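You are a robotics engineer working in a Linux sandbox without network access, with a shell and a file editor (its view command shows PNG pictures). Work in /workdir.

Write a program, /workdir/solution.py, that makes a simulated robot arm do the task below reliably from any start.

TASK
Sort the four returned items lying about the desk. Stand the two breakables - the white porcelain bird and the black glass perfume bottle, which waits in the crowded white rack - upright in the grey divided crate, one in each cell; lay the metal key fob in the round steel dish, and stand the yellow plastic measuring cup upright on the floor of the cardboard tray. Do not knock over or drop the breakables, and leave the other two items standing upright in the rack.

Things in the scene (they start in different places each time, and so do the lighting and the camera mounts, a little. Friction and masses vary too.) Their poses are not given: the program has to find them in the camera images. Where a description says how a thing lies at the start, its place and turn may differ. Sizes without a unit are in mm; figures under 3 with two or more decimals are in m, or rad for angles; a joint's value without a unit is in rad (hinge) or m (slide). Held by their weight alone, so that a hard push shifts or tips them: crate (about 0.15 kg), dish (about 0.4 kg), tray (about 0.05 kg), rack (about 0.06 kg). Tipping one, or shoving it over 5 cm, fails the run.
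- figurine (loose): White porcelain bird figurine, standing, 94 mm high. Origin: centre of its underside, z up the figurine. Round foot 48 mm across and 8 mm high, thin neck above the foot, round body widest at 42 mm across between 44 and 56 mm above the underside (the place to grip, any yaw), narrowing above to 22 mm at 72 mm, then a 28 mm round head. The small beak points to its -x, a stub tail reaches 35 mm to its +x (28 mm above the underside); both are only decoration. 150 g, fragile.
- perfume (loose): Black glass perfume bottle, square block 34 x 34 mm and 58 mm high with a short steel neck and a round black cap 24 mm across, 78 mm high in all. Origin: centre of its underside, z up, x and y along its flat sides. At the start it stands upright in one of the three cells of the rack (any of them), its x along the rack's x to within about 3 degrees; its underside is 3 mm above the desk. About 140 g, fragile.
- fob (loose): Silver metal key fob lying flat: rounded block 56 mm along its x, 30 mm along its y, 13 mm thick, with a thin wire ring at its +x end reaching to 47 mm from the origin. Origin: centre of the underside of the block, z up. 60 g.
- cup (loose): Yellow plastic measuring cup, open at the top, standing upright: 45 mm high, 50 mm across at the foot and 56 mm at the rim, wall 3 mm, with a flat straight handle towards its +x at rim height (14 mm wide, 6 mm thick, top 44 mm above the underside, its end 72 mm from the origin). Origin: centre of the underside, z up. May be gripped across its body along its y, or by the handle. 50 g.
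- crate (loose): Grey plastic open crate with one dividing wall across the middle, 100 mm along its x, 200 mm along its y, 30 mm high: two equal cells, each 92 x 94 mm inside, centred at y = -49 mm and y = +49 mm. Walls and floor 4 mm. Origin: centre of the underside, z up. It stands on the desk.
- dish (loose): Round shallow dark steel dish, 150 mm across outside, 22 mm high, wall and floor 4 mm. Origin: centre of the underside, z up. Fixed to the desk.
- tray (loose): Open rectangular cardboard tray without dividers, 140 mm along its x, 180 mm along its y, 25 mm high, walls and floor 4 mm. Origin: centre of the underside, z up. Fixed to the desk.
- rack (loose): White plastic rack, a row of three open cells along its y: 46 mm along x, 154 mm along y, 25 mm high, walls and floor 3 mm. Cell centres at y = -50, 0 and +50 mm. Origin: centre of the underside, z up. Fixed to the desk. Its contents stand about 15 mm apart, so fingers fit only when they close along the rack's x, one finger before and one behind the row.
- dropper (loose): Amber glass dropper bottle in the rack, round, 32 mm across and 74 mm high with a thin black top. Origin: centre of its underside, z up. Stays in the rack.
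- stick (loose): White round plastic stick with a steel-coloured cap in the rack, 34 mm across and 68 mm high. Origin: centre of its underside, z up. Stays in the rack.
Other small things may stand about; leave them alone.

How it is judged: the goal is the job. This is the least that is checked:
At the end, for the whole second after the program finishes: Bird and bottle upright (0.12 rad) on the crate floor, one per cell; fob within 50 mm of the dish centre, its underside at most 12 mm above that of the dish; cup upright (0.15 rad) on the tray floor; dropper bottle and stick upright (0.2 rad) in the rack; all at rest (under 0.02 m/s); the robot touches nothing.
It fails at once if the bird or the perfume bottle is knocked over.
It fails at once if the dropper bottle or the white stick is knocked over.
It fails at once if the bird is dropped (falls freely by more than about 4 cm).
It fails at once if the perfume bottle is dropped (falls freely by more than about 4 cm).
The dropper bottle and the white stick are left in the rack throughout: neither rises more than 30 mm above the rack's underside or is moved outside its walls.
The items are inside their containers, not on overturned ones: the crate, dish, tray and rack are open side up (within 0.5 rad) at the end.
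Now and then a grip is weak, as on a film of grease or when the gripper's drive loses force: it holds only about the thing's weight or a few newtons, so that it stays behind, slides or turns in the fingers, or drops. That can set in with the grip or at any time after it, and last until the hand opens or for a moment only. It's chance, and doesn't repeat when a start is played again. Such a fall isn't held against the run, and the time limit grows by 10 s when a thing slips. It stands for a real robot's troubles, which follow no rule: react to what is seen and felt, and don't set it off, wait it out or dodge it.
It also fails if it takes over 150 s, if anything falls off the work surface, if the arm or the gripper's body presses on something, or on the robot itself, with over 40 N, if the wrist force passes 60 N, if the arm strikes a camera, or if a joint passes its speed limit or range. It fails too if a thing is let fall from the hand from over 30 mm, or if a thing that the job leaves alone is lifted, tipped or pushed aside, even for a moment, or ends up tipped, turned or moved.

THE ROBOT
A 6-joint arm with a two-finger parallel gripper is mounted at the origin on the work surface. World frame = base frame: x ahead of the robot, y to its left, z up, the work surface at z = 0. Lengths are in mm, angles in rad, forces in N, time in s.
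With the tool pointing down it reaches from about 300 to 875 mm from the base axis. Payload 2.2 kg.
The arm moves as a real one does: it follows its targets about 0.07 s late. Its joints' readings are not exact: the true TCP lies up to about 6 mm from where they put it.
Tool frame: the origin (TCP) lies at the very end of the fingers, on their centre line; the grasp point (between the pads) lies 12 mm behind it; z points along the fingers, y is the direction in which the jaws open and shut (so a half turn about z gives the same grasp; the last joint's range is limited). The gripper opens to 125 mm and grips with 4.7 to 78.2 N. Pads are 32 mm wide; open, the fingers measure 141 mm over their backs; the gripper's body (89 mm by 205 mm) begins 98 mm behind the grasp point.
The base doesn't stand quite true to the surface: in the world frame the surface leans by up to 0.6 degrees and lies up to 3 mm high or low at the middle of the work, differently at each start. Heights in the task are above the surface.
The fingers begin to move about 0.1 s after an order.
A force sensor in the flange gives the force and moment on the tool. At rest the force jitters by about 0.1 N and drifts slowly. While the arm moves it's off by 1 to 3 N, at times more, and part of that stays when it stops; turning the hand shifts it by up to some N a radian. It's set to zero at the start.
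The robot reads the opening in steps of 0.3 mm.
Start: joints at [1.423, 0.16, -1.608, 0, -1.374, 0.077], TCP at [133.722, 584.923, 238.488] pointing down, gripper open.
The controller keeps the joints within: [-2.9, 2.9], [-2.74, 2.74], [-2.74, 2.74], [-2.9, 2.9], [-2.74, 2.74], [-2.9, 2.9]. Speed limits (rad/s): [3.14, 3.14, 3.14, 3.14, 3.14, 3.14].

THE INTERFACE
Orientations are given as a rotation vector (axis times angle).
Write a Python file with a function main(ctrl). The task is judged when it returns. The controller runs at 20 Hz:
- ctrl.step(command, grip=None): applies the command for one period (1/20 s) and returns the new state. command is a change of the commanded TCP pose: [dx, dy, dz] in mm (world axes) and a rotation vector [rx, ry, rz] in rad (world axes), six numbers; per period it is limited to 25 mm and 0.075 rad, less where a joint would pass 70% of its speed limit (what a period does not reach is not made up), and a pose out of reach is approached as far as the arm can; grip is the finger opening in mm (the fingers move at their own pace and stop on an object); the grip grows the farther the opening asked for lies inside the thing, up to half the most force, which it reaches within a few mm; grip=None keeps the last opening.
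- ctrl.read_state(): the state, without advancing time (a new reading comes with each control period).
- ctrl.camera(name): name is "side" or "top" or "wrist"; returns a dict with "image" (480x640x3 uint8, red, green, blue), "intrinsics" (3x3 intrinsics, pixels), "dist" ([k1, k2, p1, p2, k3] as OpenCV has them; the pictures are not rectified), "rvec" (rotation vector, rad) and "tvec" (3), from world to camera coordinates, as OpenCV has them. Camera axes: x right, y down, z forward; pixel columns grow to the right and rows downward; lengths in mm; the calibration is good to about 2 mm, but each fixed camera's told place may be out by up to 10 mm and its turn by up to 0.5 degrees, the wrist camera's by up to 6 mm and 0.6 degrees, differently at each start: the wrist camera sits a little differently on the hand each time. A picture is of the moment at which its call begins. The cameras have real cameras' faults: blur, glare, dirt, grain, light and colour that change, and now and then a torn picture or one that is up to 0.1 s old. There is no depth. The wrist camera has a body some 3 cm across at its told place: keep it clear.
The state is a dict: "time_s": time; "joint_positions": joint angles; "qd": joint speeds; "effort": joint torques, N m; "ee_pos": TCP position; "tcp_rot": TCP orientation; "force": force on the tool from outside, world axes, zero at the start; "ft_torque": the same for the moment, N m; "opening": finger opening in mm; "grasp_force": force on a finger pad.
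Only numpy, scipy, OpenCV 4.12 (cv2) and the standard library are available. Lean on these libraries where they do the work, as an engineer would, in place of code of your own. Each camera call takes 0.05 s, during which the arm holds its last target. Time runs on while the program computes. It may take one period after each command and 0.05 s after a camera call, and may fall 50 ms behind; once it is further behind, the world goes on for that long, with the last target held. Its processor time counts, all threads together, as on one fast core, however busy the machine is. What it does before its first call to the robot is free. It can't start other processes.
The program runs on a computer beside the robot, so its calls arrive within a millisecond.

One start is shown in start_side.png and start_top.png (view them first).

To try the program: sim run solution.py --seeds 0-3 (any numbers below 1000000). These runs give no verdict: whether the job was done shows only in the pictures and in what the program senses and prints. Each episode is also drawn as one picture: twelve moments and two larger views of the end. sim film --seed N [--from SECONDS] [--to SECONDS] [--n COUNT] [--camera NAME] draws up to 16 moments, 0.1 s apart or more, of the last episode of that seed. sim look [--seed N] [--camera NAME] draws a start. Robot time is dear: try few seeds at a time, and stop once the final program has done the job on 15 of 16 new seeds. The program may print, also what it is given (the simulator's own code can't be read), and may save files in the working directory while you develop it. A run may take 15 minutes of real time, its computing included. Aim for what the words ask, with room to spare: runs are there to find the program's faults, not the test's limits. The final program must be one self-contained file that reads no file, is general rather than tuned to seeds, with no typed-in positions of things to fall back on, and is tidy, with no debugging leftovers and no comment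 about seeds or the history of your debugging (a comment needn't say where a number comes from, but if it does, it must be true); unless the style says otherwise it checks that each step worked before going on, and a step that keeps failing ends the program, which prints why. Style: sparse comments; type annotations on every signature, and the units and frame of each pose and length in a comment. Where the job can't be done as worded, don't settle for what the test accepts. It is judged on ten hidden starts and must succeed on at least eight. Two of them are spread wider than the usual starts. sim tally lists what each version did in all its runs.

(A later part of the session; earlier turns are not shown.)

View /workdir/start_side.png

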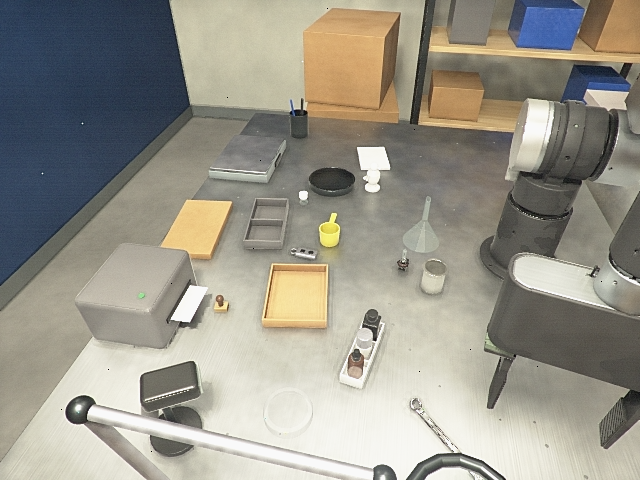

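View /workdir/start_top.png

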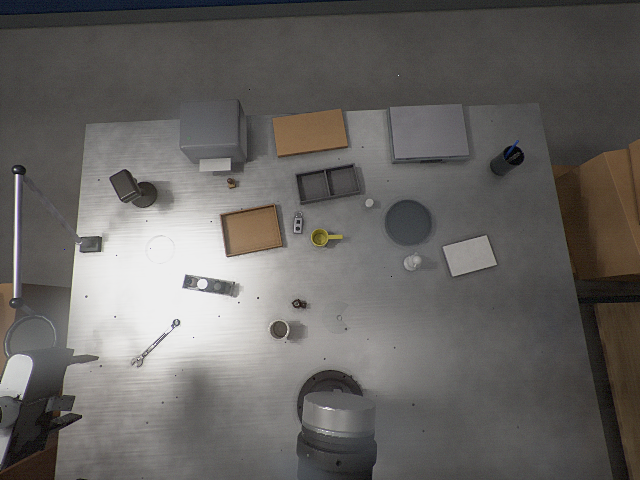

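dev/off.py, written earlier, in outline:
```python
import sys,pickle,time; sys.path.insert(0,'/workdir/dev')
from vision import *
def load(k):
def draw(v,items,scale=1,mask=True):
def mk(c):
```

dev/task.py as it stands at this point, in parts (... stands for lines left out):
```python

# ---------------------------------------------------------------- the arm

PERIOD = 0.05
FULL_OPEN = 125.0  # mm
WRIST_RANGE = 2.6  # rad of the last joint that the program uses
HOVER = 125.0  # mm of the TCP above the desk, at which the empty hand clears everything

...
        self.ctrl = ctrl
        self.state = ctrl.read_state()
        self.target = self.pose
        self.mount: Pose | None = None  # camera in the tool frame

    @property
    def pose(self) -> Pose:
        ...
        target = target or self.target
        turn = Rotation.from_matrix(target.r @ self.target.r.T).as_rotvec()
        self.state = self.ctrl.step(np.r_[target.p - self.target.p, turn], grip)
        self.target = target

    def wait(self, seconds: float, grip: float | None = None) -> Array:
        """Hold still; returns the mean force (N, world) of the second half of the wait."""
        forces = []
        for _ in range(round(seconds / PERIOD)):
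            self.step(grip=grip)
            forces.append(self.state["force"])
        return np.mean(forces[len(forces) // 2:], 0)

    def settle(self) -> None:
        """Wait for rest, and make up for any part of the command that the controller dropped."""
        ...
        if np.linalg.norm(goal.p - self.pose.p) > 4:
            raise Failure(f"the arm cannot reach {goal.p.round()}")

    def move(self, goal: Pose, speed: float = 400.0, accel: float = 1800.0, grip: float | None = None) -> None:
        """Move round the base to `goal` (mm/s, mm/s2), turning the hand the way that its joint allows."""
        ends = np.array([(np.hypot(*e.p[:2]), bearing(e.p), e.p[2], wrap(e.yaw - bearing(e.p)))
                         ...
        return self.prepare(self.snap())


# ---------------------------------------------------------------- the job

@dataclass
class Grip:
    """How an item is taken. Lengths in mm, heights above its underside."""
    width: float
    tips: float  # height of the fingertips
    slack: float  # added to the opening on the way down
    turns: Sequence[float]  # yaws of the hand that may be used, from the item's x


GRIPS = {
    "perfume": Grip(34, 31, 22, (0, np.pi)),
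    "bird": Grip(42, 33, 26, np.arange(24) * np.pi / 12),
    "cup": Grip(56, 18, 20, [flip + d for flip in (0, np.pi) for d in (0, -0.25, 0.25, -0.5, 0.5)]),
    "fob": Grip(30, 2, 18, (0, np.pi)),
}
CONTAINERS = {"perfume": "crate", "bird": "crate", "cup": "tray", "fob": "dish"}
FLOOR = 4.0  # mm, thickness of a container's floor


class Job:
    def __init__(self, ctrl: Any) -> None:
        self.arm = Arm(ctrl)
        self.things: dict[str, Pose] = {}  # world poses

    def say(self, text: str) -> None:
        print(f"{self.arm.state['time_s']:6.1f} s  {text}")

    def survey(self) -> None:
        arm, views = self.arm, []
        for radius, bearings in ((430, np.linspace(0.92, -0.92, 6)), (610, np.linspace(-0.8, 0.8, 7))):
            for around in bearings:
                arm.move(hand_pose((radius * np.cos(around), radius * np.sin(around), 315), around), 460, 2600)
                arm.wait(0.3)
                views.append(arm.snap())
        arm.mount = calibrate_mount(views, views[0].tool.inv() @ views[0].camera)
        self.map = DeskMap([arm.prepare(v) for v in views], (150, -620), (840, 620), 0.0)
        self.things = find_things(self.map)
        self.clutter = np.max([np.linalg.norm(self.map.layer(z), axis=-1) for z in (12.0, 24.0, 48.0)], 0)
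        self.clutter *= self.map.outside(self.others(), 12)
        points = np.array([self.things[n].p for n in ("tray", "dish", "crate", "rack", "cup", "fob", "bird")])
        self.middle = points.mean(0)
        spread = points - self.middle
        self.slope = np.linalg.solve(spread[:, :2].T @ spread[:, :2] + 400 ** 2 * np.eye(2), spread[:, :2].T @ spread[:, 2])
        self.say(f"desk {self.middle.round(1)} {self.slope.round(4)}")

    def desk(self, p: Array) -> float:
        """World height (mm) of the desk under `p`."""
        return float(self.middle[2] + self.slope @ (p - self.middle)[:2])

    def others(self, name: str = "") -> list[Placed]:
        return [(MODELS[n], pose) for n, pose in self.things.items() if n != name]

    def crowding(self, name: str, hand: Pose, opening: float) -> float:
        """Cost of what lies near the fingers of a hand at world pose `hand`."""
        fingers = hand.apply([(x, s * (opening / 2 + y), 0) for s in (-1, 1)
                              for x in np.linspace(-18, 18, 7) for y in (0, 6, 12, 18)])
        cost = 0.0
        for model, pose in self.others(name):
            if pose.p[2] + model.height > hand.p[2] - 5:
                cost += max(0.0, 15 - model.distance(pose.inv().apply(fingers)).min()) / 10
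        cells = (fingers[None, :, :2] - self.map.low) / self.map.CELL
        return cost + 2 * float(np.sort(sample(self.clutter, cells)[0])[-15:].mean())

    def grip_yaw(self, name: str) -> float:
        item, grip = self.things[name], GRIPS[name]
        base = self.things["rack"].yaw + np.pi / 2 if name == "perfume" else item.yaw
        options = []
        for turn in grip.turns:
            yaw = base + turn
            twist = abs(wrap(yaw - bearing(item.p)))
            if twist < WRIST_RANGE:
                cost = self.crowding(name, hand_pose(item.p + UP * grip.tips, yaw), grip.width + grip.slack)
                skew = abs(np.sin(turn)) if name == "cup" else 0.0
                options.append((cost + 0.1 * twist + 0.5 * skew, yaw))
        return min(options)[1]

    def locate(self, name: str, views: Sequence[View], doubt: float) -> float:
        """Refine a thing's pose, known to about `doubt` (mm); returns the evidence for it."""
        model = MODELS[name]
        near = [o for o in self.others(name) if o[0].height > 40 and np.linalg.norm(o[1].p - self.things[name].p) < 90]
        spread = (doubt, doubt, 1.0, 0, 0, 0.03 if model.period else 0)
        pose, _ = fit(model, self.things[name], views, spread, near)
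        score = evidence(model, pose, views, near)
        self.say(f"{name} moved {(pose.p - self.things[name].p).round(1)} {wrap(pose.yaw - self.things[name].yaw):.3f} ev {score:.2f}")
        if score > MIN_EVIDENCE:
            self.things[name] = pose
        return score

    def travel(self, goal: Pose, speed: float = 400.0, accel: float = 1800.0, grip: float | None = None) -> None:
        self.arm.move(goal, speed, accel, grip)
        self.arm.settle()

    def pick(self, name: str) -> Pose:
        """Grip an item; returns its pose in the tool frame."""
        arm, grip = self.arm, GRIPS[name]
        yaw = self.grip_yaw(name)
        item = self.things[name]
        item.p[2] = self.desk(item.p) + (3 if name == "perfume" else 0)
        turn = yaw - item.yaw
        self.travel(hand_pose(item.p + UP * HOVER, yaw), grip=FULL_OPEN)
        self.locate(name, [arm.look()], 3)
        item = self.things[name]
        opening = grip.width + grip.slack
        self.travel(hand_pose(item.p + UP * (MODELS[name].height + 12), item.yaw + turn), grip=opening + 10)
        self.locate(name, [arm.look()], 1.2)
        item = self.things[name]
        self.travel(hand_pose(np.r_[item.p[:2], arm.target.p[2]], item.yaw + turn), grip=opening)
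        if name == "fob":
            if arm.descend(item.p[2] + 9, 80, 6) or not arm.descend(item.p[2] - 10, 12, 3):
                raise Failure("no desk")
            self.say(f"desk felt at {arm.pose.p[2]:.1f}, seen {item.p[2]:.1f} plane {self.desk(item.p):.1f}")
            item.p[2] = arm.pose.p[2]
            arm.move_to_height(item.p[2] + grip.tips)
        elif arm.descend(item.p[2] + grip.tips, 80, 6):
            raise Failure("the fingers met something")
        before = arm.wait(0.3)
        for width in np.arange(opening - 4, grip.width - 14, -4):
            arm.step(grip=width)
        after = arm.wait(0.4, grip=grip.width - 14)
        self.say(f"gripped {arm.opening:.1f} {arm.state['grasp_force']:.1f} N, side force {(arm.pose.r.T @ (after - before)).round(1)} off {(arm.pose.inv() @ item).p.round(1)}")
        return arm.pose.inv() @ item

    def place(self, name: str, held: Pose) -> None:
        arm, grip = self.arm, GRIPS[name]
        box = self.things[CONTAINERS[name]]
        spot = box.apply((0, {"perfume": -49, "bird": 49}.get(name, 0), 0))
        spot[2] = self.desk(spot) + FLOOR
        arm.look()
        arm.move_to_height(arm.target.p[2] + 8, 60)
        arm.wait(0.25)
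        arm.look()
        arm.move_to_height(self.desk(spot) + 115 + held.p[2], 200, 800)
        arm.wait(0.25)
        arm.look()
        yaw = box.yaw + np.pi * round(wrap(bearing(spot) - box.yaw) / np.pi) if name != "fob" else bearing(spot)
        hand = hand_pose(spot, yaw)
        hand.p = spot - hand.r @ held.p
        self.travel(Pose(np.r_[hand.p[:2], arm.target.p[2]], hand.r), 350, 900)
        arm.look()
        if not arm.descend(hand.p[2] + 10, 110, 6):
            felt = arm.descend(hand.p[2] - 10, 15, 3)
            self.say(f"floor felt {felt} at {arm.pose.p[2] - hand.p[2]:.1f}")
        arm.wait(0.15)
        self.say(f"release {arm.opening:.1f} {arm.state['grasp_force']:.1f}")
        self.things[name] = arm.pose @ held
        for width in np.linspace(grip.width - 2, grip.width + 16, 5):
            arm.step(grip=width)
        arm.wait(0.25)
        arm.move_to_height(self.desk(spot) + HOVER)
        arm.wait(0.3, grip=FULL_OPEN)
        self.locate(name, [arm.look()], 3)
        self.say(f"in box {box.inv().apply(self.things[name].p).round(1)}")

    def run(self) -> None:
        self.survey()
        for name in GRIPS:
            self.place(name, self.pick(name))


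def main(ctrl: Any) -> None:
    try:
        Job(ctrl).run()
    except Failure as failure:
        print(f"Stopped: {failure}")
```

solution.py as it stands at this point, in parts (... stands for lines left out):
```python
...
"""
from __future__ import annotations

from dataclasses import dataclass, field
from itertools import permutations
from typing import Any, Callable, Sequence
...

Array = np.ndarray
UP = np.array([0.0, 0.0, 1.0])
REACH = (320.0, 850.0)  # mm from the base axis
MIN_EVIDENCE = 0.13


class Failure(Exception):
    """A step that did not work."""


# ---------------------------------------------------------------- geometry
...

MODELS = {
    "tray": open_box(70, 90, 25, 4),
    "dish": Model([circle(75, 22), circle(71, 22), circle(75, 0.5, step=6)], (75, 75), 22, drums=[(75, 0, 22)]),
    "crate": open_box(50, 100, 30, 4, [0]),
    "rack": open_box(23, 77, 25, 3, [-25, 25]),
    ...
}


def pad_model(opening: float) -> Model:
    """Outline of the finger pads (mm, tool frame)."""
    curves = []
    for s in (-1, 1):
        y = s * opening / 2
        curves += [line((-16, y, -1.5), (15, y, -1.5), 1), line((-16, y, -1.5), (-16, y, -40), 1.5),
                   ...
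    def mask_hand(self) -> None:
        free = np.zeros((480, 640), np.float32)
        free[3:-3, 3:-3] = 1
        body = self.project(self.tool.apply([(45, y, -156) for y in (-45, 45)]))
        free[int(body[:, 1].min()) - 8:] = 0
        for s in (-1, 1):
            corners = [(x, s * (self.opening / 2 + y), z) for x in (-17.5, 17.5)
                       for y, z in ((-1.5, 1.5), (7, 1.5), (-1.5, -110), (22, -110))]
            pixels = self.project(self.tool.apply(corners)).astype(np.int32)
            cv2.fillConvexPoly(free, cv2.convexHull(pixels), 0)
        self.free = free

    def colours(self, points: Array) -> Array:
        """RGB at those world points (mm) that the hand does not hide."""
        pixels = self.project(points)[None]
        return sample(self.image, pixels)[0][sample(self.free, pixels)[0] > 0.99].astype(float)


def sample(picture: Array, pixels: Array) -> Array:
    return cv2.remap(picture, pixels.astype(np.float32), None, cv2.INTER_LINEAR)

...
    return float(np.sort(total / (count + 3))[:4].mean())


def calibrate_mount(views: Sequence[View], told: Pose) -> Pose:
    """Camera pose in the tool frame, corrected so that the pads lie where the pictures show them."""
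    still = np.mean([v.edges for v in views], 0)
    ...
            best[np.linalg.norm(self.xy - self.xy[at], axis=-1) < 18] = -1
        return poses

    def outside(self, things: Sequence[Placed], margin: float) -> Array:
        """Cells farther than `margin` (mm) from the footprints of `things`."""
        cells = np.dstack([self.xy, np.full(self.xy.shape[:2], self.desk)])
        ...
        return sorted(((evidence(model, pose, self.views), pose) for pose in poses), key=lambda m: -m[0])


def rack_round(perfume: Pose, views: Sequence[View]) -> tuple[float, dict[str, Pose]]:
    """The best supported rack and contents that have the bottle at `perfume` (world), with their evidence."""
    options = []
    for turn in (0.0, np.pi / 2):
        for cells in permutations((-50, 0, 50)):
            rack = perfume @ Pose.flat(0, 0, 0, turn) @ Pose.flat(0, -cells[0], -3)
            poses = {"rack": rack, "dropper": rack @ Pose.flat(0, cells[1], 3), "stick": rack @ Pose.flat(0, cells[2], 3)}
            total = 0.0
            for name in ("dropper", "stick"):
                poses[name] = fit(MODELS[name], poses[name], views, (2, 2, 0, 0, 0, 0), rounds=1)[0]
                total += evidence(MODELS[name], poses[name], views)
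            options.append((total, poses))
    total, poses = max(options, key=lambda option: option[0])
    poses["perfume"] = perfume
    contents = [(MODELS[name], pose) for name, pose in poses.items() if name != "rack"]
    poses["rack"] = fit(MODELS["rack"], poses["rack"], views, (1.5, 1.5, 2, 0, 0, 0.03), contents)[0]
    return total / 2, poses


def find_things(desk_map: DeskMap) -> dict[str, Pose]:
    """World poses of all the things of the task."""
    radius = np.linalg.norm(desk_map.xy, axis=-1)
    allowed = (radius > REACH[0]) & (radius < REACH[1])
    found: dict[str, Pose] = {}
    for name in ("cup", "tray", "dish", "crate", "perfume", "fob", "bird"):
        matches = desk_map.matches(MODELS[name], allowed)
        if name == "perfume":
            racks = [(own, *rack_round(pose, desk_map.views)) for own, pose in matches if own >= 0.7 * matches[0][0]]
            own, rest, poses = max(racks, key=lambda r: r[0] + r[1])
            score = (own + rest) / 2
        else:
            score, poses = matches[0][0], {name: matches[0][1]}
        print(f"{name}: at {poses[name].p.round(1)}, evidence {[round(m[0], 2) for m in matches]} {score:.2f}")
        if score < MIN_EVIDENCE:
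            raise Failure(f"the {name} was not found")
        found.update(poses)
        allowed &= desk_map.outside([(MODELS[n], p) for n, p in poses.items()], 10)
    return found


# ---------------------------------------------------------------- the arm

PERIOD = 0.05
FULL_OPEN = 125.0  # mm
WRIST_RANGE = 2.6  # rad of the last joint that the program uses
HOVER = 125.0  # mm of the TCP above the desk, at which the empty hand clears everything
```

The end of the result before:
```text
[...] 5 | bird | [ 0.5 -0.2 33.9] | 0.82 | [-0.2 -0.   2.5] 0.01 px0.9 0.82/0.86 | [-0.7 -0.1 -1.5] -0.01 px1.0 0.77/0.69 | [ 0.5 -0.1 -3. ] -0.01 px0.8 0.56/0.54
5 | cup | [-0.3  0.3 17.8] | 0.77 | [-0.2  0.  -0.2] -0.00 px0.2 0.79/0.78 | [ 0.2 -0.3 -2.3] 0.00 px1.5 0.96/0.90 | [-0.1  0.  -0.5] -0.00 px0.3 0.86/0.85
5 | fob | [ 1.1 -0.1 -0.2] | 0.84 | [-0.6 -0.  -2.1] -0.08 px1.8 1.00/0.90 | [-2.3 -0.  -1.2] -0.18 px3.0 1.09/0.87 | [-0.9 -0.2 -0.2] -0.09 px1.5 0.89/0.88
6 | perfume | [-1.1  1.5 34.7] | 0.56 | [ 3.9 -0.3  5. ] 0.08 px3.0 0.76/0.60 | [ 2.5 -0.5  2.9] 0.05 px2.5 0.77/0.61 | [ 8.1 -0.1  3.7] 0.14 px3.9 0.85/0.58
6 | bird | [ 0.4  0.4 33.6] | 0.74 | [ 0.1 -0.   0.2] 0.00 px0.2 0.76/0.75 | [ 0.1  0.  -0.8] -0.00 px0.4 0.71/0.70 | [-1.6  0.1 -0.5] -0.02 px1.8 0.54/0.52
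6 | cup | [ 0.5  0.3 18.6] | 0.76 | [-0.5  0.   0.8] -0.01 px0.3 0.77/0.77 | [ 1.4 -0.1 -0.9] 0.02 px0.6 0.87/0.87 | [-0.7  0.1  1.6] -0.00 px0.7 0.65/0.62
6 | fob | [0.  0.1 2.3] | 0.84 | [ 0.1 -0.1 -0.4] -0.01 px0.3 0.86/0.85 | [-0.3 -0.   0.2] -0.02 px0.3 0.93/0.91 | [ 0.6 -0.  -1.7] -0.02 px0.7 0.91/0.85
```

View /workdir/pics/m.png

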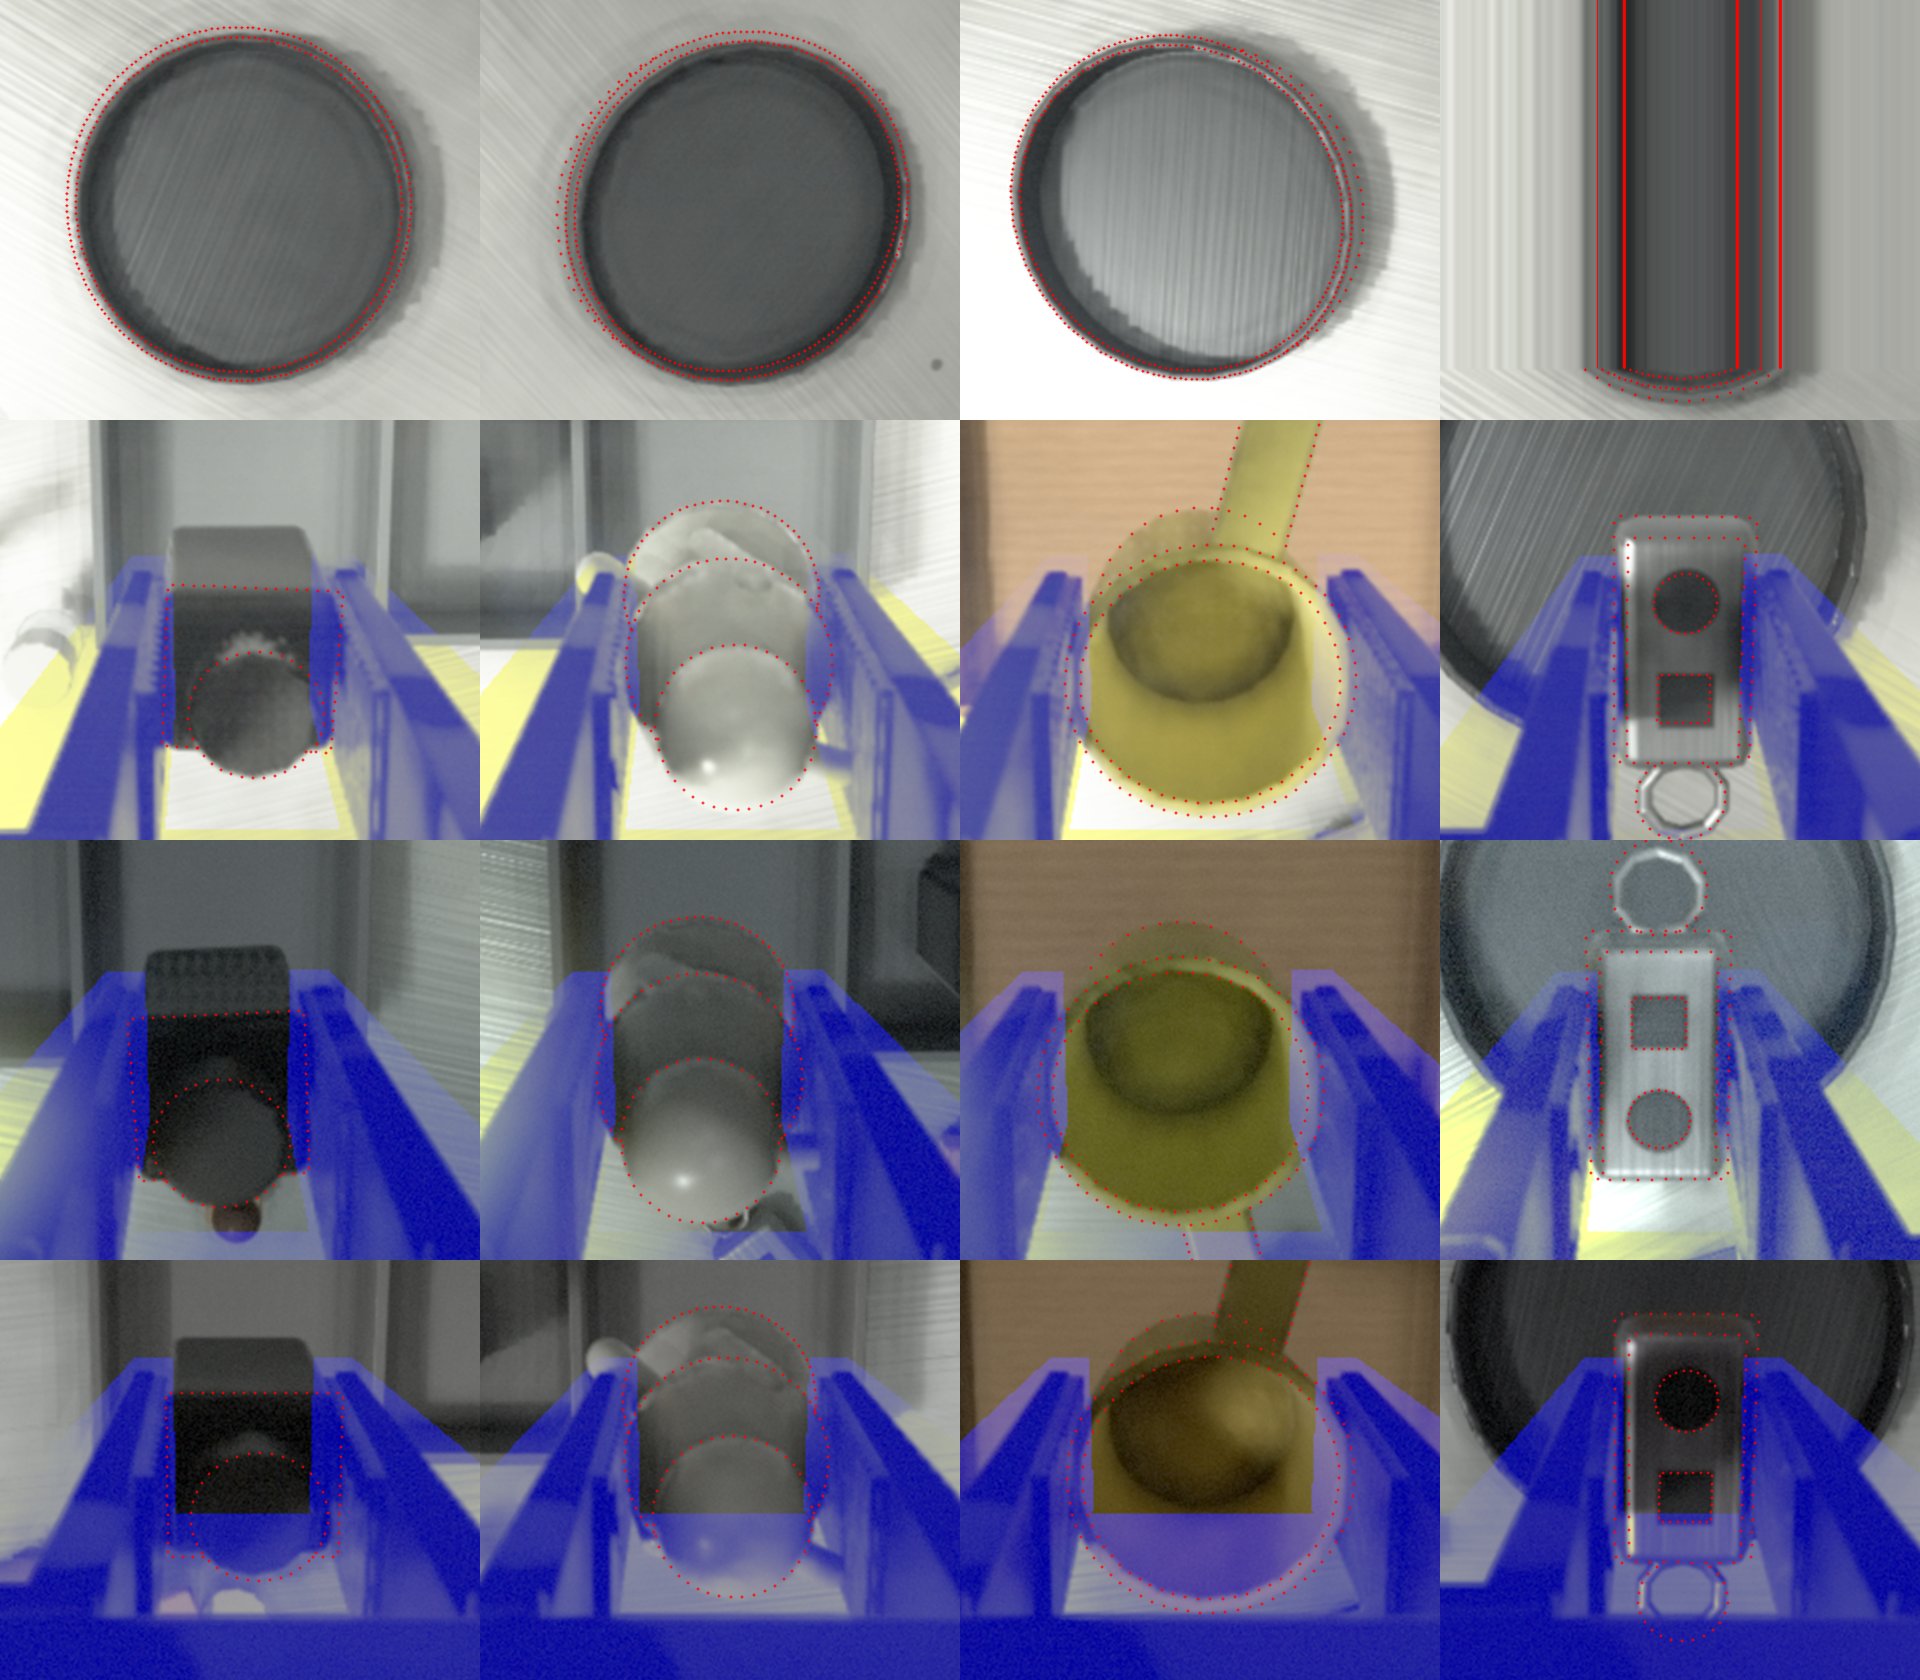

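```bash
cd /workdir/dev; python3 - <<'E'
s=open('vision.py').read()
s=s.replace("from dataclasses import dataclass, field","from dataclasses import dataclass, field, replace")
s=s.replace('''REACH = (320.0, 850.0)  # mm from the base axis
MIN_EVIDENCE = 0.13


class Failure(Exception):
    """A step that did not work."""
''','''REACH = (320.0, 850.0)  # mm from the base axis within which things are sought
MIN_EVIDENCE = 0.13


class Failure(Exception):
    """The job cannot go on."""


class Retry(Failure):
    """A step did not work; the hand is empty and the item may be tried again."""


class Lost(Retry):
    """The item is not where it was thought to be."""
''')
s=s.replace('''Model([circle(75, 22), circle(71, 22), circle(75, 0.5, step=6)], (75, 75), 22, drums=[(75, 0, 22)])''','''Model([circle(74, 22), circle(70.5, 22), circle(74, 0.5, step=6)], (75, 75), 22, drums=[(74, 0, 22)])''')
s=s.replace('''}


def pad_model''','''}
# In the hand the bottle's lower edges show too.
HELD_MODELS = MODELS | {"perfume": replace(MODELS["perfume"], curves=[
    *MODELS["perfume"].curves, rect(17, 17, 1, step=1.5)])}


def pad_model''')
s=s.replace("[(45, y, -156) for y in (-45, 45)]","[(24, y, -125) for y in (-70, 70)]").replace("body[:, 1].min()) - 8","body[:, 1].min()) - 6")
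s=s.replace("((-1.5, 1.5), (7, 1.5), (-1.5, -110), (22, -110))","((-1, 1.5), (7, 1.5), (-1, -110), (22, -110))")
a=s.index("    def colours("); b=s.index("def sample(")
s=s[:a]+'''    def brightness(self, points: Array) -> Array:
        """Log brightness at world points (mm); NaN where the hand hides them."""
        pixels = self.project(points)[None]
        return np.where(sample(self.free, pixels)[0] > 0.99, np.log(sample(self.image, pixels)[0].mean(1) + 5), np.nan)


'''+s[b:]
s=s.replace('''def calibrate_mount(''','''def darker_share(inside: Array, outside: Array, views: Sequence[View]) -> float:
    """Share of the pairs of world points (mm) in which the first is clearly the darker."""
    contrast = np.concatenate([v.brightness(outside) - v.brightness(inside) for v in views])
    return float((contrast > 0.3).sum() / max(1, np.isfinite(contrast).sum()))


def calibrate_mount(''')
a=s.index("def rack_round")
s=s[:a]+'''def rack_round(perfume: Pose, views: Sequence[View]) -> tuple[float, dict[str, Pose]]:
    """The best supported rack and contents that have the bottle at `perfume` (world), with their merit."""
    options = []
    for turn in (0.0, np.pi / 2):
        for cells in permutations((-50, 0, 50)):
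            rack = perfume @ Pose.flat(0, 0, 0, turn) @ Pose.flat(0, -cells[0], -3)
            poses, merit = {"rack": rack, "perfume": perfume}, 0.0
            for name, cell in zip(("dropper", "stick"), cells[1:]):
                poses[name] = fit(MODELS[name], rack @ Pose.flat(0, cell, 3), views, (2, 2, 0, 0, 0, 0), rounds=1)[0]
                merit += evidence(MODELS[name], poses[name], views) / 2
            cap = circle(8, 0)[:, :3]
            merit += 0.2 * darker_share(perfume.apply(cap + UP * 78), poses["stick"].apply(cap + UP * 68), views)
            options.append((merit, poses))
    merit, poses = max(options, key=lambda option: option[0])
    contents = [(MODELS[name], pose) for name, pose in poses.items() if name != "rack"]
    poses["rack"] = fit(MODELS["rack"], poses["rack"], views, (1.5, 1.5, 2, 0, 0, 0.03), contents)[0]
    poses["perfume"] = Pose(perfume.p, poses["rack"].r)
    return merit, poses


def find_things(desk_map: DeskMap) -> dict[str, Pose]:
    """World poses of all the things of the task."""
    views, allowed = desk_map.views, desk_map.in_reach()
    found: dict[str, Pose] = {}
    for name in ("cup", "tray", "dish", "crate", "perfume", "fob", "bird"):
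        matches = desk_map.matches(MODELS[name], allowed)
        options = []
        for score, pose in matches:
            if score < max(MIN_EVIDENCE, 0.5 * matches[0][0]):
                continue
            bonus, poses = 0.0, {name: pose}
            if name == "perfume":
                bonus, poses = rack_round(pose, views)
            elif name == "dish":  # its shadow is a circle of the same size
                bonus = darker_share(*(pose.apply(circle(r, 22)[:, :3] * (1, 1, 1)) for r in (68, 86)), views)
            options.append((score + bonus, poses))
        if not options:
            raise Retry(f"the {name} was not found")
        poses = max(options, key=lambda option: option[0])[1]
        print(f"{name}: at {poses[name].p.round(1).tolist()}, evidence {[round(m[0], 2) for m in matches]} {[round(m[0], 2) for m in options]}")  #DBG
        found.update(poses)
        allowed &= desk_map.outside([(MODELS[n], p) for n, p in poses.items()], 10)
    return found
'''
s=s.replace(" * (1, 1, 1))",")")
s=s.replace('''    def outside(self''','''    def in_reach(self) -> Array:
        radius = np.linalg.norm(self.xy, axis=-1)
        return (radius > REACH[0]) & (radius < REACH[1])

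    def outside(self''')
s=s.replace('''        # dummy''','')
open('vision.py','w').write(s)

t=open('task.py').read()
a=t.index("    def move(self"); b=t.index("    def snap(")
t=t[:a]+'''    def path(self, goal: Pose, speed: float, accel: float) -> list[Pose]:
        """World poses, one a period, round the base to `goal` (mm/s, mm/s2), within the last joint's range."""
        ends = np.array([(np.hypot(*e.p[:2]), bearing(e.p), e.p[2], wrap(e.yaw - bearing(e.p)))
                         for e in (self.target, goal)])
        leans = [Rotation.from_matrix(hand_pose(e.p, e.yaw).r.T @ e.r).as_rotvec() for e in (self.target, goal)]
        change = ends[1] - ends[0]
        length = np.linalg.norm(change[:3] * (1, ends[:, 0].max(), 1))
        angle = max(abs(change[1] + change[3]), abs(change[3]) / 1.4) + np.linalg.norm(leans[1] - leans[0])
        duration = max(np.pi / 2 * max(length / speed, angle / 1.4),
                       np.pi * np.sqrt(max(length / accel, angle / 7) / 2))
        steps = max(1, int(np.ceil(duration / PERIOD)))
        poses = []
        for share in (1 - np.cos(np.pi * np.arange(1, steps + 1) / steps)) / 2:
            radius, around, z, twist = ends[0] + share * change
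            pose = hand_pose((radius * np.cos(around), radius * np.sin(around), z), around + twist)
            pose.r = pose.r @ Rotation.from_rotvec(leans[0] + share * (leans[1] - leans[0])).as_matrix()
            poses.append(pose)
        return poses

    def move(self, goal: Pose, speed: float = 420.0, accel: float = 1800.0, grip: float | None = None) -> None:
        for pose in self.path(goal, speed, accel):
            self.step(pose, grip)

    def go(self, goal: Pose, speed: float = 420.0, accel: float = 1800.0, grip: float | None = None) -> None:
        self.move(goal, speed, accel, grip)
        self.settle()

    def move_to_height(self, z: float, speed: float = 300.0, accel: float = 1500.0) -> None:
        self.move(Pose(np.r_[self.target.p[:2], z], self.target.r), speed, accel)

    def descend(self, z: float, speed: float, limit: float) -> bool:
        """Go down to world height `z` (mm) at `speed` (mm/s); stop and return True if pushed back by `limit` (N)."""
        pushes = [float(self.state["force"][2])] * 8
        pace = 0.0
        while self.target.p[2] > z + 0.01:
            left = self.target.p[2] - z
            pace = min(speed, pace + 25, np.sqrt(600 * left))
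            self.step(Pose(self.target.p - UP * min(left, pace * PERIOD), self.target.r))
            pushes.append(float(self.state["force"][2]))
            if pushes[-1] - np.median(pushes[-12:-2]) > limit:
                self.step(Pose(np.r_[self.target.p[:2], max(self.pose.p[2], self.target.p[2])], self.target.r))
                return True
        return False

    def touch_down(self, z: float, speed: float) -> bool:
        """Feel for a contact expected at world height `z` (mm), nearing it at `speed` (mm/s)."""
        for _ in range(4):
            if not (self.descend(z + 6, speed, 4.5) or self.descend(z - 12, 14, 3)):
                return False
            first = self.pose.p[2]
            if first < z + 4:
                return True
            self.move_to_height(first + 2)  # an early push may be the sensor's noise: feel again
            self.wait(0.2)
            if self.descend(first - 4, 12, 3):
                return True
        return False

'''+t[b:]
t=t.replace('''        self.mount: Pose | None = None  # camera in the tool frame
''','''        self.mount = Pose.flat(0, 0, 0)  # camera in the tool frame, once calibrated
        self.holding = False
''')
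t=t.replace('''        self.target = target

''','''        self.target = target
        if self.holding and self.opening < EMPTY:
            self.holding = False
            raise Lost("it slipped out of the fingers")

''')
t=t.replace('''    def wait(self, seconds: float, grip: float | None = None) -> Array:
        """Hold still; returns the mean force (N, world) of the second half of the wait."""
        forces = []
        for _ in range(round(seconds / PERIOD)):
            self.step(grip=grip)
            forces.append(self.state["force"])
        return np.mean(forces[len(forces) // 2:], 0)
''','''    def wait(self, seconds: float, grip: float | None = None) -> None:
        for _ in range(round(seconds / PERIOD)):
            self.step(grip=grip)
''')
t=t.replace("WRIST_RANGE =","EMPTY = 8.0  # mm of opening under which the fingers hold nothing\nWRIST_RANGE =").replace("PERIOD = 0.05","PERIOD = 0.05  # s")
t=t[:t.index("# ---------------------------------------------------------------- the job")]+'''# ---------------------------------------------------------------- the job

@dataclass
class Item:
    """How an item is handled. Lengths in mm, heights above its underside."""
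    container: str
    width: float  # between the fingers
    tips: float  # height of the fingertips
    slack: float  # added to the opening on the way down
    turns: Sequence[float]  # yaws of the hand that may be used, from the item's x
    sure: float  # evidence needed to believe in it at an unknown place


ITEMS = {
    "perfume": Item("crate", 34, 29, 22, np.arange(4) * np.pi / 2, 0.24),
    "bird": Item("crate", 41, 31, 26, np.arange(24) * np.pi / 12, 0.17),
    "cup": Item("tray", 54, 16, 22, [flip + d for flip in (0, np.pi) for d in (0, -0.25, 0.25, -0.5, 0.5)], 0.3),
    "fob": Item("dish", 30, 1.5, 18, (0, np.pi), 0.3),
}
FLOORS = {"crate": 4.0, "tray": 4.0, "dish": 4.0, "rack": 3.0}  # mm thick
CELL_Y = 49.0  # mm from the crate's centre to a cell's, along its y
ATTEMPTS = 4


class Job:
    def __init__(self, ctrl: Any) -> None:
        self.arm = Arm(ctrl)
        self.things: dict[str, Pose] = {}  # world poses
        self.done: set[str] = set()
        self.middle, self.slope = np.zeros(3), np.zeros(2)  # a world point of the desk (mm), and its gradient

    def say(self, text: str) -> None:
        print(f"{self.arm.state['time_s']:6.1f} s  {text}")

    # ------------------------------------------------------------ seeing

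    def scan(self, stations: Sequence[Pose]) -> list[View]:
        views = []
        for station in stations:
            self.arm.move(station, 460, 2600, FULL_OPEN)
            self.arm.wait(0.3)
            views.append(self.arm.snap())
        return views

    def scan_desk(self, shift: float = 0.0) -> list[View]:
        """Pictures from two arcs round the base, moved outwards and upwards by `shift` (mm)."""
        arcs = ((430 + shift, np.linspace(0.92, -0.92, 6)), (625 + shift, np.linspace(-0.8, 0.8, 7)))
        return self.scan([hand_pose((r * np.cos(a), r * np.sin(a), 315 + shift), a) for r, arc in arcs for a in arc])

    def survey(self, shift: float) -> None:
        """Calibrate the camera, then find the things, the desk's plane and the clutter."""
        views = self.scan_desk(shift)
        self.arm.mount = calibrate_mount(views, views[0].tool.inv() @ views[0].camera)
        self.map = DeskMap([self.arm.prepare(v) for v in views], *DESK_CORNERS, 0.0)
        self.things = find_things(self.map)
        self.clutter = np.max([np.linalg.norm(self.map.layer(z), axis=-1) for z in (12.0, 24.0, 48.0)], 0)
        self.clutter *= self.map.outside(self.others(), 12)
        points = np.array([self.things[n].p for n in (*FLOORS, "cup", "fob", "bird")])
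        self.middle = points.mean(0)
        offsets = points - self.middle
        level = 400 ** 2 * np.eye(2)  # holds the gradient near zero
        self.slope = np.linalg.solve(offsets[:, :2].T @ offsets[:, :2] + level, offsets[:, :2].T @ offsets[:, 2])

    def search(self, name: str) -> None:
        """Find an item that got away: first round the place where it was last known, then on the whole desk."""
        last = self.things[name].p
        around = bearing(last)
        centre = hand_pose(np.r_[last[:2] * min(1, 640 / np.hypot(*last[:2])), 250], around)
        for nearby in (True, False):
            if nearby:
                stations = [centre @ Pose.flat(x, y, 0) for x, y in ((-70, -70), (40, -70), (40, 70), (-70, 70))]
                views, corners = self.scan(stations), (last[:2] - 220, last[:2] + 220)
            else:
                views, corners = self.scan_desk(), DESK_CORNERS
            desk_map = DeskMap([self.arm.prepare(v) for v in views], *corners, self.desk(last))
            rest = [(MODELS[n], pose) for n, pose in self.things.items() if n != name and n not in FLOORS]
            score, pose = desk_map.matches(MODELS[name], desk_map.in_reach() & desk_map.outside(rest, 8))[0]
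            self.say(f"search {pose.p.round()} {score:.2f}")  #DBG
            if score > ITEMS[name].sure:
                self.things[name] = pose
                for container in FLOORS:
                    self.locate(container, desk_map.views, 4)
                return
        raise Failure(f"the {name} is nowhere to be seen the right way up")

    def locate(self, name: str, views: Sequence[View], doubt: float) -> bool:
        """Refine a thing's place, known to about `doubt` (mm); False if the pictures do not show it there."""
        model, start = MODELS[name], self.things[name]
        start = Pose.flat(*start.p[:2], self.desk(start.p) if name in FLOORS else self.floor(start.p), start.yaw)
        near = [(m, pose) for m, pose in self.others(name) if m.height > 40 and np.linalg.norm(pose.p - start.p) < 90]
        pose, _ = fit(model, start, views, (doubt, doubt, 0, 0, 0, 0.02 if model.period else 0), near)
        seen = evidence(model, pose, views, near) > MIN_EVIDENCE
        self.say(f"{name} moved {(pose.p - start.p).round(1)} {wrap(pose.yaw - start.yaw):.3f} ev {evidence(model, pose, views, near):.2f}")  #DBG
        self.things[name] = pose if seen else start
        return seen

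    def shifted(self, name: str, held: Pose) -> Pose | None:
        """The item's pose in the tool frame if a new picture shows that it has left `held`, else None."""
        model, view = HELD_MODELS[name], self.arm.look()
        view.camera = self.arm.mount
        stayed = fit(model, held, [view], (0.6, 0.6, 0.8, 0, 0.01, 0.01), rounds=1)[1]
        moved, score = fit(model, held, [view], (3, 0.5, 8, 0, 0.12, 0))
        self.say(f"in hand {stayed:.2f} {score:.2f} {(moved.p - held.p).round(1)}")  #DBG
        if stayed > max(0.3, 0.65 * score):
            return None
        pivot = held.p + held.r[:, 2] * (ITEMS[name].tips + 15)
        for slide in (0, 12, 24, 36):
            for angle in np.linspace(-0.75, 0.75, 7):
                swing = Rotation.from_rotvec((0, angle, 0)).as_matrix()
                start = Pose(pivot + swing @ (held.p - pivot) + UP * slide, swing @ held.r)
                pose, support = fit(model, start, [view], (2, 0.5, 5, 0, 0.08, 0), rounds=1)
                if support > score + 0.02:
                    moved, score = pose, support
        self.say(f"in hand wide {score:.2f} {(moved.p - held.p).round(1)} tilt {np.pi - moved.tilt:.2f}")  #DBG
        return moved if stayed < 0.65 * score else None

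    # ------------------------------------------------------------ planning

    def desk(self, p: Array) -> float:
        """World height (mm) of the desk under `p`."""
        return float(self.middle[2] + self.slope @ (p - self.middle)[:2])

    def inside(self, container: str, p: Array) -> bool:
        return bool(MODELS[container].distance(self.things[container].inv().apply(p)) < -10)

    def floor(self, p: Array) -> float:
        """World height (mm) of the desk or container floor under `p`."""
        return self.desk(p) + sum(thickness for name, thickness in FLOORS.items() if self.inside(name, p))

    def others(self, name: str = "") -> list[Placed]:
        return [(MODELS[n], pose) for n, pose in self.things.items() if n != name]

    def crowding(self, name: str, hand: Pose, opening: float) -> float:
        """Cost of what lies near the fingers of a hand at world pose `hand`."""
        fingers = hand.apply([(x, s * (opening / 2 + y), 0) for s in (-1, 1)
                              for x in np.linspace(-18, 18, 7) for y in (0, 5, 10, 15)])
        cost = 0.0
        for other, pose in self.things.items():
            if other != name and pose.p[2] + MODELS[other].height > hand.p[2] - 4:
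                gaps = MODELS[other].distance(pose.inv().apply(fingers))
                gap = abs(gaps).min() if other in FLOORS else gaps.min()
                cost += (max(0.0, 16 - gap) / 8) ** 2
        cells = (fingers[None, :, :2] - self.map.low) / self.map.CELL
        return cost + 2 * float(np.sort(sample(self.clutter, cells)[0])[-15:].mean())

    def grip_turn(self, name: str) -> float:
        """The hand's yaw from the item's x that leaves the fingers the most room."""
        pose, item = self.things[name], ITEMS[name]
        options = []
        for turn in item.turns:
            twist = abs(wrap(pose.yaw + turn - bearing(pose.p)))
            if twist < WRIST_RANGE:
                hand = hand_pose(np.r_[pose.p[:2], self.floor(pose.p) + item.tips], pose.yaw + turn)
                skew = abs(np.sin(turn)) if name == "cup" else 0.0
                options.append((self.crowding(name, hand, item.width + item.slack) + 0.15 * twist + 0.5 * skew, turn))
        return min(options)[1]

    def spots(self, name: str) -> list[Array]:
        """Free world places (mm) for an item in its container, the best first."""
        box = self.things[ITEMS[name].container]
        if ITEMS[name].container != "crate":
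            return [box.p.copy()]
        partner = "bird" if name == "perfume" else "perfume"
        cells = sorted((box.apply((0, y, 0)) for y in (-CELL_Y, CELL_Y)),
                       key=lambda cell: -np.linalg.norm(cell - self.things[partner].p))
        return cells[:1] if partner in self.done else cells

    def in_place(self, name: str) -> bool:
        limit = {"crate": 38, "tray": 60, "dish": 35}[ITEMS[name].container]  # mm from the spot
        p = self.things[name].p
        return self.inside(ITEMS[name].container, p) and any(
            np.linalg.norm((p - spot)[:2]) < limit for spot in self.spots(name))

    def carry_height(self, name: str, goal: Pose) -> float:
        """World height (mm) for the item's underside that clears whatever stands on the way to `goal`."""
        route = np.array([pose.p for pose in self.arm.path(goal, 300, 900)])
        tallest = 50.0  # allows for the small things lying about
        for model, pose in self.others(name):
            if model.distance(pose.inv().apply(route)).min() < (85 if name == "cup" else 55):
                tallest = max(tallest, model.height + 4)
        return self.desk(goal.p) + tallest + 35

    # ------------------------------------------------------------ handling

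    def approach(self, name: str) -> None:
        """Bring the open fingers round the item, correcting its pose by two close looks."""
        arm, item = self.arm, ITEMS[name]
        turn, opening = self.grip_turn(name), item.width + item.slack

        def above(height: float) -> Pose:
            """World pose of the hand `height` (mm) over the item's underside."""
            pose = self.things[name]
            return hand_pose(np.r_[pose.p[:2], self.floor(pose.p) + height], pose.yaw + turn)

        arm.go(above(HOVER), grip=opening + 25)
        seen = self.locate(name, [arm.look()], 3)
        arm.wait(0.15, grip=opening)
        close = MODELS[name].height + 14
        if seen:
            arm.go(above(close))
        if not (self.locate(name, [arm.look()], 1.2 if seen else 3) or seen):
            raise Lost("it is not where it was expected")
        arm.go(above(close))
        z = above(item.tips).p[2]
        if name == "fob":
            if not arm.touch_down(z - item.tips, 40) or arm.pose.p[2] > z + 6:
                raise Retry("the fingertips did not find the desk beside it")
            self.things[name].p[2] = arm.pose.p[2]
            arm.move_to_height(arm.pose.p[2] + item.tips)
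        elif arm.descend(z, 70, 6):
            raise Retry("the fingers met something on the way down")
        arm.wait(0.15)

    def grasp(self, name: str) -> Pose:
        """Close the fingers gently; returns the item's pose in the tool frame."""
        arm, item = self.arm, ITEMS[name]
        for width in np.arange(item.width + item.slack - 4, item.width - 8, -3):
            arm.step(grip=width)
        arm.wait(0.35, grip=0)
        self.say(f"gripped {arm.opening:.1f} {arm.state['grasp_force']:.1f} N")  #DBG
        if abs(arm.opening - item.width) > 5:
            width = arm.opening
            self.release(name)
            raise Lost(f"the fingers closed to {width:.0f} mm")
        if arm.state["grasp_force"] < 15:
            self.release(name)
            raise Retry("the grip is weak")
        arm.holding = True
        view = arm.look()
        view.camera = arm.mount
        return fit(HELD_MODELS[name], arm.pose.inv() @ self.things[name], [view], (0.8, 0.8, 1.2, 0, 0, 0.02))[0]

    def lift(self, name: str, held: Pose, height: float) -> None:
        """Raise the item's underside to world `height` (mm) in two stages; put it back if it slips."""
        arm = self.arm
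        start, width = arm.target.p[2], arm.opening
        for z, speed in ((start + 12, 50), (height + held.p[2], 180)):
            arm.move_to_height(z, speed, 600)
            arm.wait(0.25)
            if abs(arm.opening - width) > 2.5 or arm.state["grasp_force"] < 15 or self.shifted(name, held):
                arm.touch_down(start, 35)
                self.release(name)
                raise Retry("it slipped in the fingers and was put back")

    def set_down(self, name: str, held: Pose, hand: Pose) -> None:
        """Lower the item onto its container's floor; `hand` is the world pose at which it should touch."""
        arm = self.arm
        aim = hand @ held
        moved = self.shifted(name, held)
        if not moved:
            arm.descend(hand.p[2] + 40, 110, 6)
            arm.wait(0.2)
            moved = self.shifted(name, held)
        if moved:
            self.say(f"the {name} has shifted in the fingers")
            held = moved
            lean = Rotation.align_vectors(UP, (hand @ held).r[:, 2])[0].as_rotvec()
            lean *= min(1.0, 0.35 / (np.linalg.norm(lean) + 1e-9))
            r = Rotation.from_rotvec(lean).as_matrix() @ hand.r
            hand = Pose(aim.p - r @ held.p, r)
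            arm.go(Pose(np.r_[hand.p[:2], max(arm.target.p[2], hand.p[2] + 40)], r), 100, 400)
        felt = arm.touch_down(hand.p[2], 32)
        self.say(f"floor felt {felt} at {arm.pose.p[2] - hand.p[2]:.1f}")  #DBG
        if arm.pose.p[2] > hand.p[2] + 20 and not (moved or self.shifted(name, held)):
            raise Failure(f"the {name} is caught on something above the floor of its container")
        self.things[name] = arm.pose @ held
        self.release(name)

    def release(self, name: str) -> None:
        self.arm.holding = False
        self.arm.wait(0.1)
        for width in np.linspace(self.arm.opening - 1, ITEMS[name].width + 18, 6):
            self.arm.step(grip=width)
        self.arm.wait(0.3)

    def withdraw(self) -> None:
        arm = self.arm
        z = max(arm.target.p[2], self.desk(arm.target.p) + HOVER)
        arm.move_to_height(z)
        arm.go(hand_pose(arm.target.p, arm.target.yaw), grip=90)

    def transfer(self, name: str) -> None:
        arm, box = self.arm, self.things[ITEMS[name].container]
        self.approach(name)
        held = self.grasp(name)
        spot = self.spots(name)[0]
        spot[2] = self.floor(spot)
        square = box.yaw + np.pi / 2 * round(wrap(bearing(spot) - box.yaw) / (np.pi / 2))
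        hand = hand_pose(spot, bearing(spot) if name == "fob" else square)
        hand.p = spot - hand.r @ held.p
        try:
            self.lift(name, held, self.carry_height(name, hand))
            arm.go(Pose(np.r_[hand.p[:2], arm.target.p[2]], hand.r), 280, 700)
            self.set_down(name, held, hand)
        except Lost:
            self.things[name] = arm.pose @ held
            raise
        self.withdraw()
        if not self.locate(name, [arm.look()], 4):
            raise Lost("it is not to be seen where it was put")

    def sort(self, name: str) -> None:
        for _ in range(ATTEMPTS):
            try:
                self.transfer(name)
            except Retry as trouble:
                self.say(f"{name}: {trouble}")
                self.withdraw()
                if isinstance(trouble, Lost):
                    self.search(name)
            if self.in_place(name):
                self.done.add(name)
                self.say(f"the {name} is in the {ITEMS[name].container}")
                return
        raise Failure(f"the {name} is not in the {ITEMS[name].container} after {ATTEMPTS} attempts")

    def run(self) -> None:
        try:
            self.survey(0)
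        except Retry as trouble:
            self.say(f"{trouble}; looking again")
            self.survey(30)
        for name in ITEMS:
            self.sort(name)


def main(ctrl: Any) -> None:
    try:
        Job(ctrl).run()
        print("All four items are sorted.")
    except Failure as failure:
        print(f"Stopped: {failure}")
'''
t=t.replace("ATTEMPTS = 4","DESK_CORNERS = ((150, -640), (860, 640))  # world xy (mm) of the area that is mapped\nATTEMPTS = 4")
open('task.py','w').write(t)
E
cat > t7.py <<'E'
from off import *
for k in range(7):
    vs,m,o=loadr(k); print(k); f=find_things(DeskMap(vs[:13],(150,-640),(860,640),0))
    g=np.median([v.image[:,280:380].mean((1,2)) for v in vs[:13]],0); r=330+np.argmin(np.diff(g[330:450]))
    print('body row',r,vs[0].project(vs[0].tool.apply([24,0,-125])))
E
python3 t7.py | grep -E 'dish|perf|body'
```

```text
Traceback (most recent call last):
  File "/workdir/dev/t7.py", line 3, in <module>
    vs,m,o=loadr(k); print(k); f=find_things(DeskMap(vs[:13],(150,-640),(860,640),0))
                                 ~~~~~~~~~~~^^^^^^^^^^^^^^^^^^^^^^^^^^^^^^^^^^^^^^^^^
  File "/workdir/dev/vision.py", line 436, in find_things
    bonus = darker_share(*(pose.apply(circle(r, 22)[:, :3]) for r in (68, 86)), views)
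  File "/workdir/dev/vision.py", line 311, in darker_share
    contrast = np.concatenate([v.brightness(outside) - v.brightness(inside) for v in views])
                               ~~~~~~~~~~~~~~~~~~~~~~^~~~~~~~~~~~~~~~~~~~~~
ValueError: operands could not be broadcast together with shapes (216,) (171,)
```

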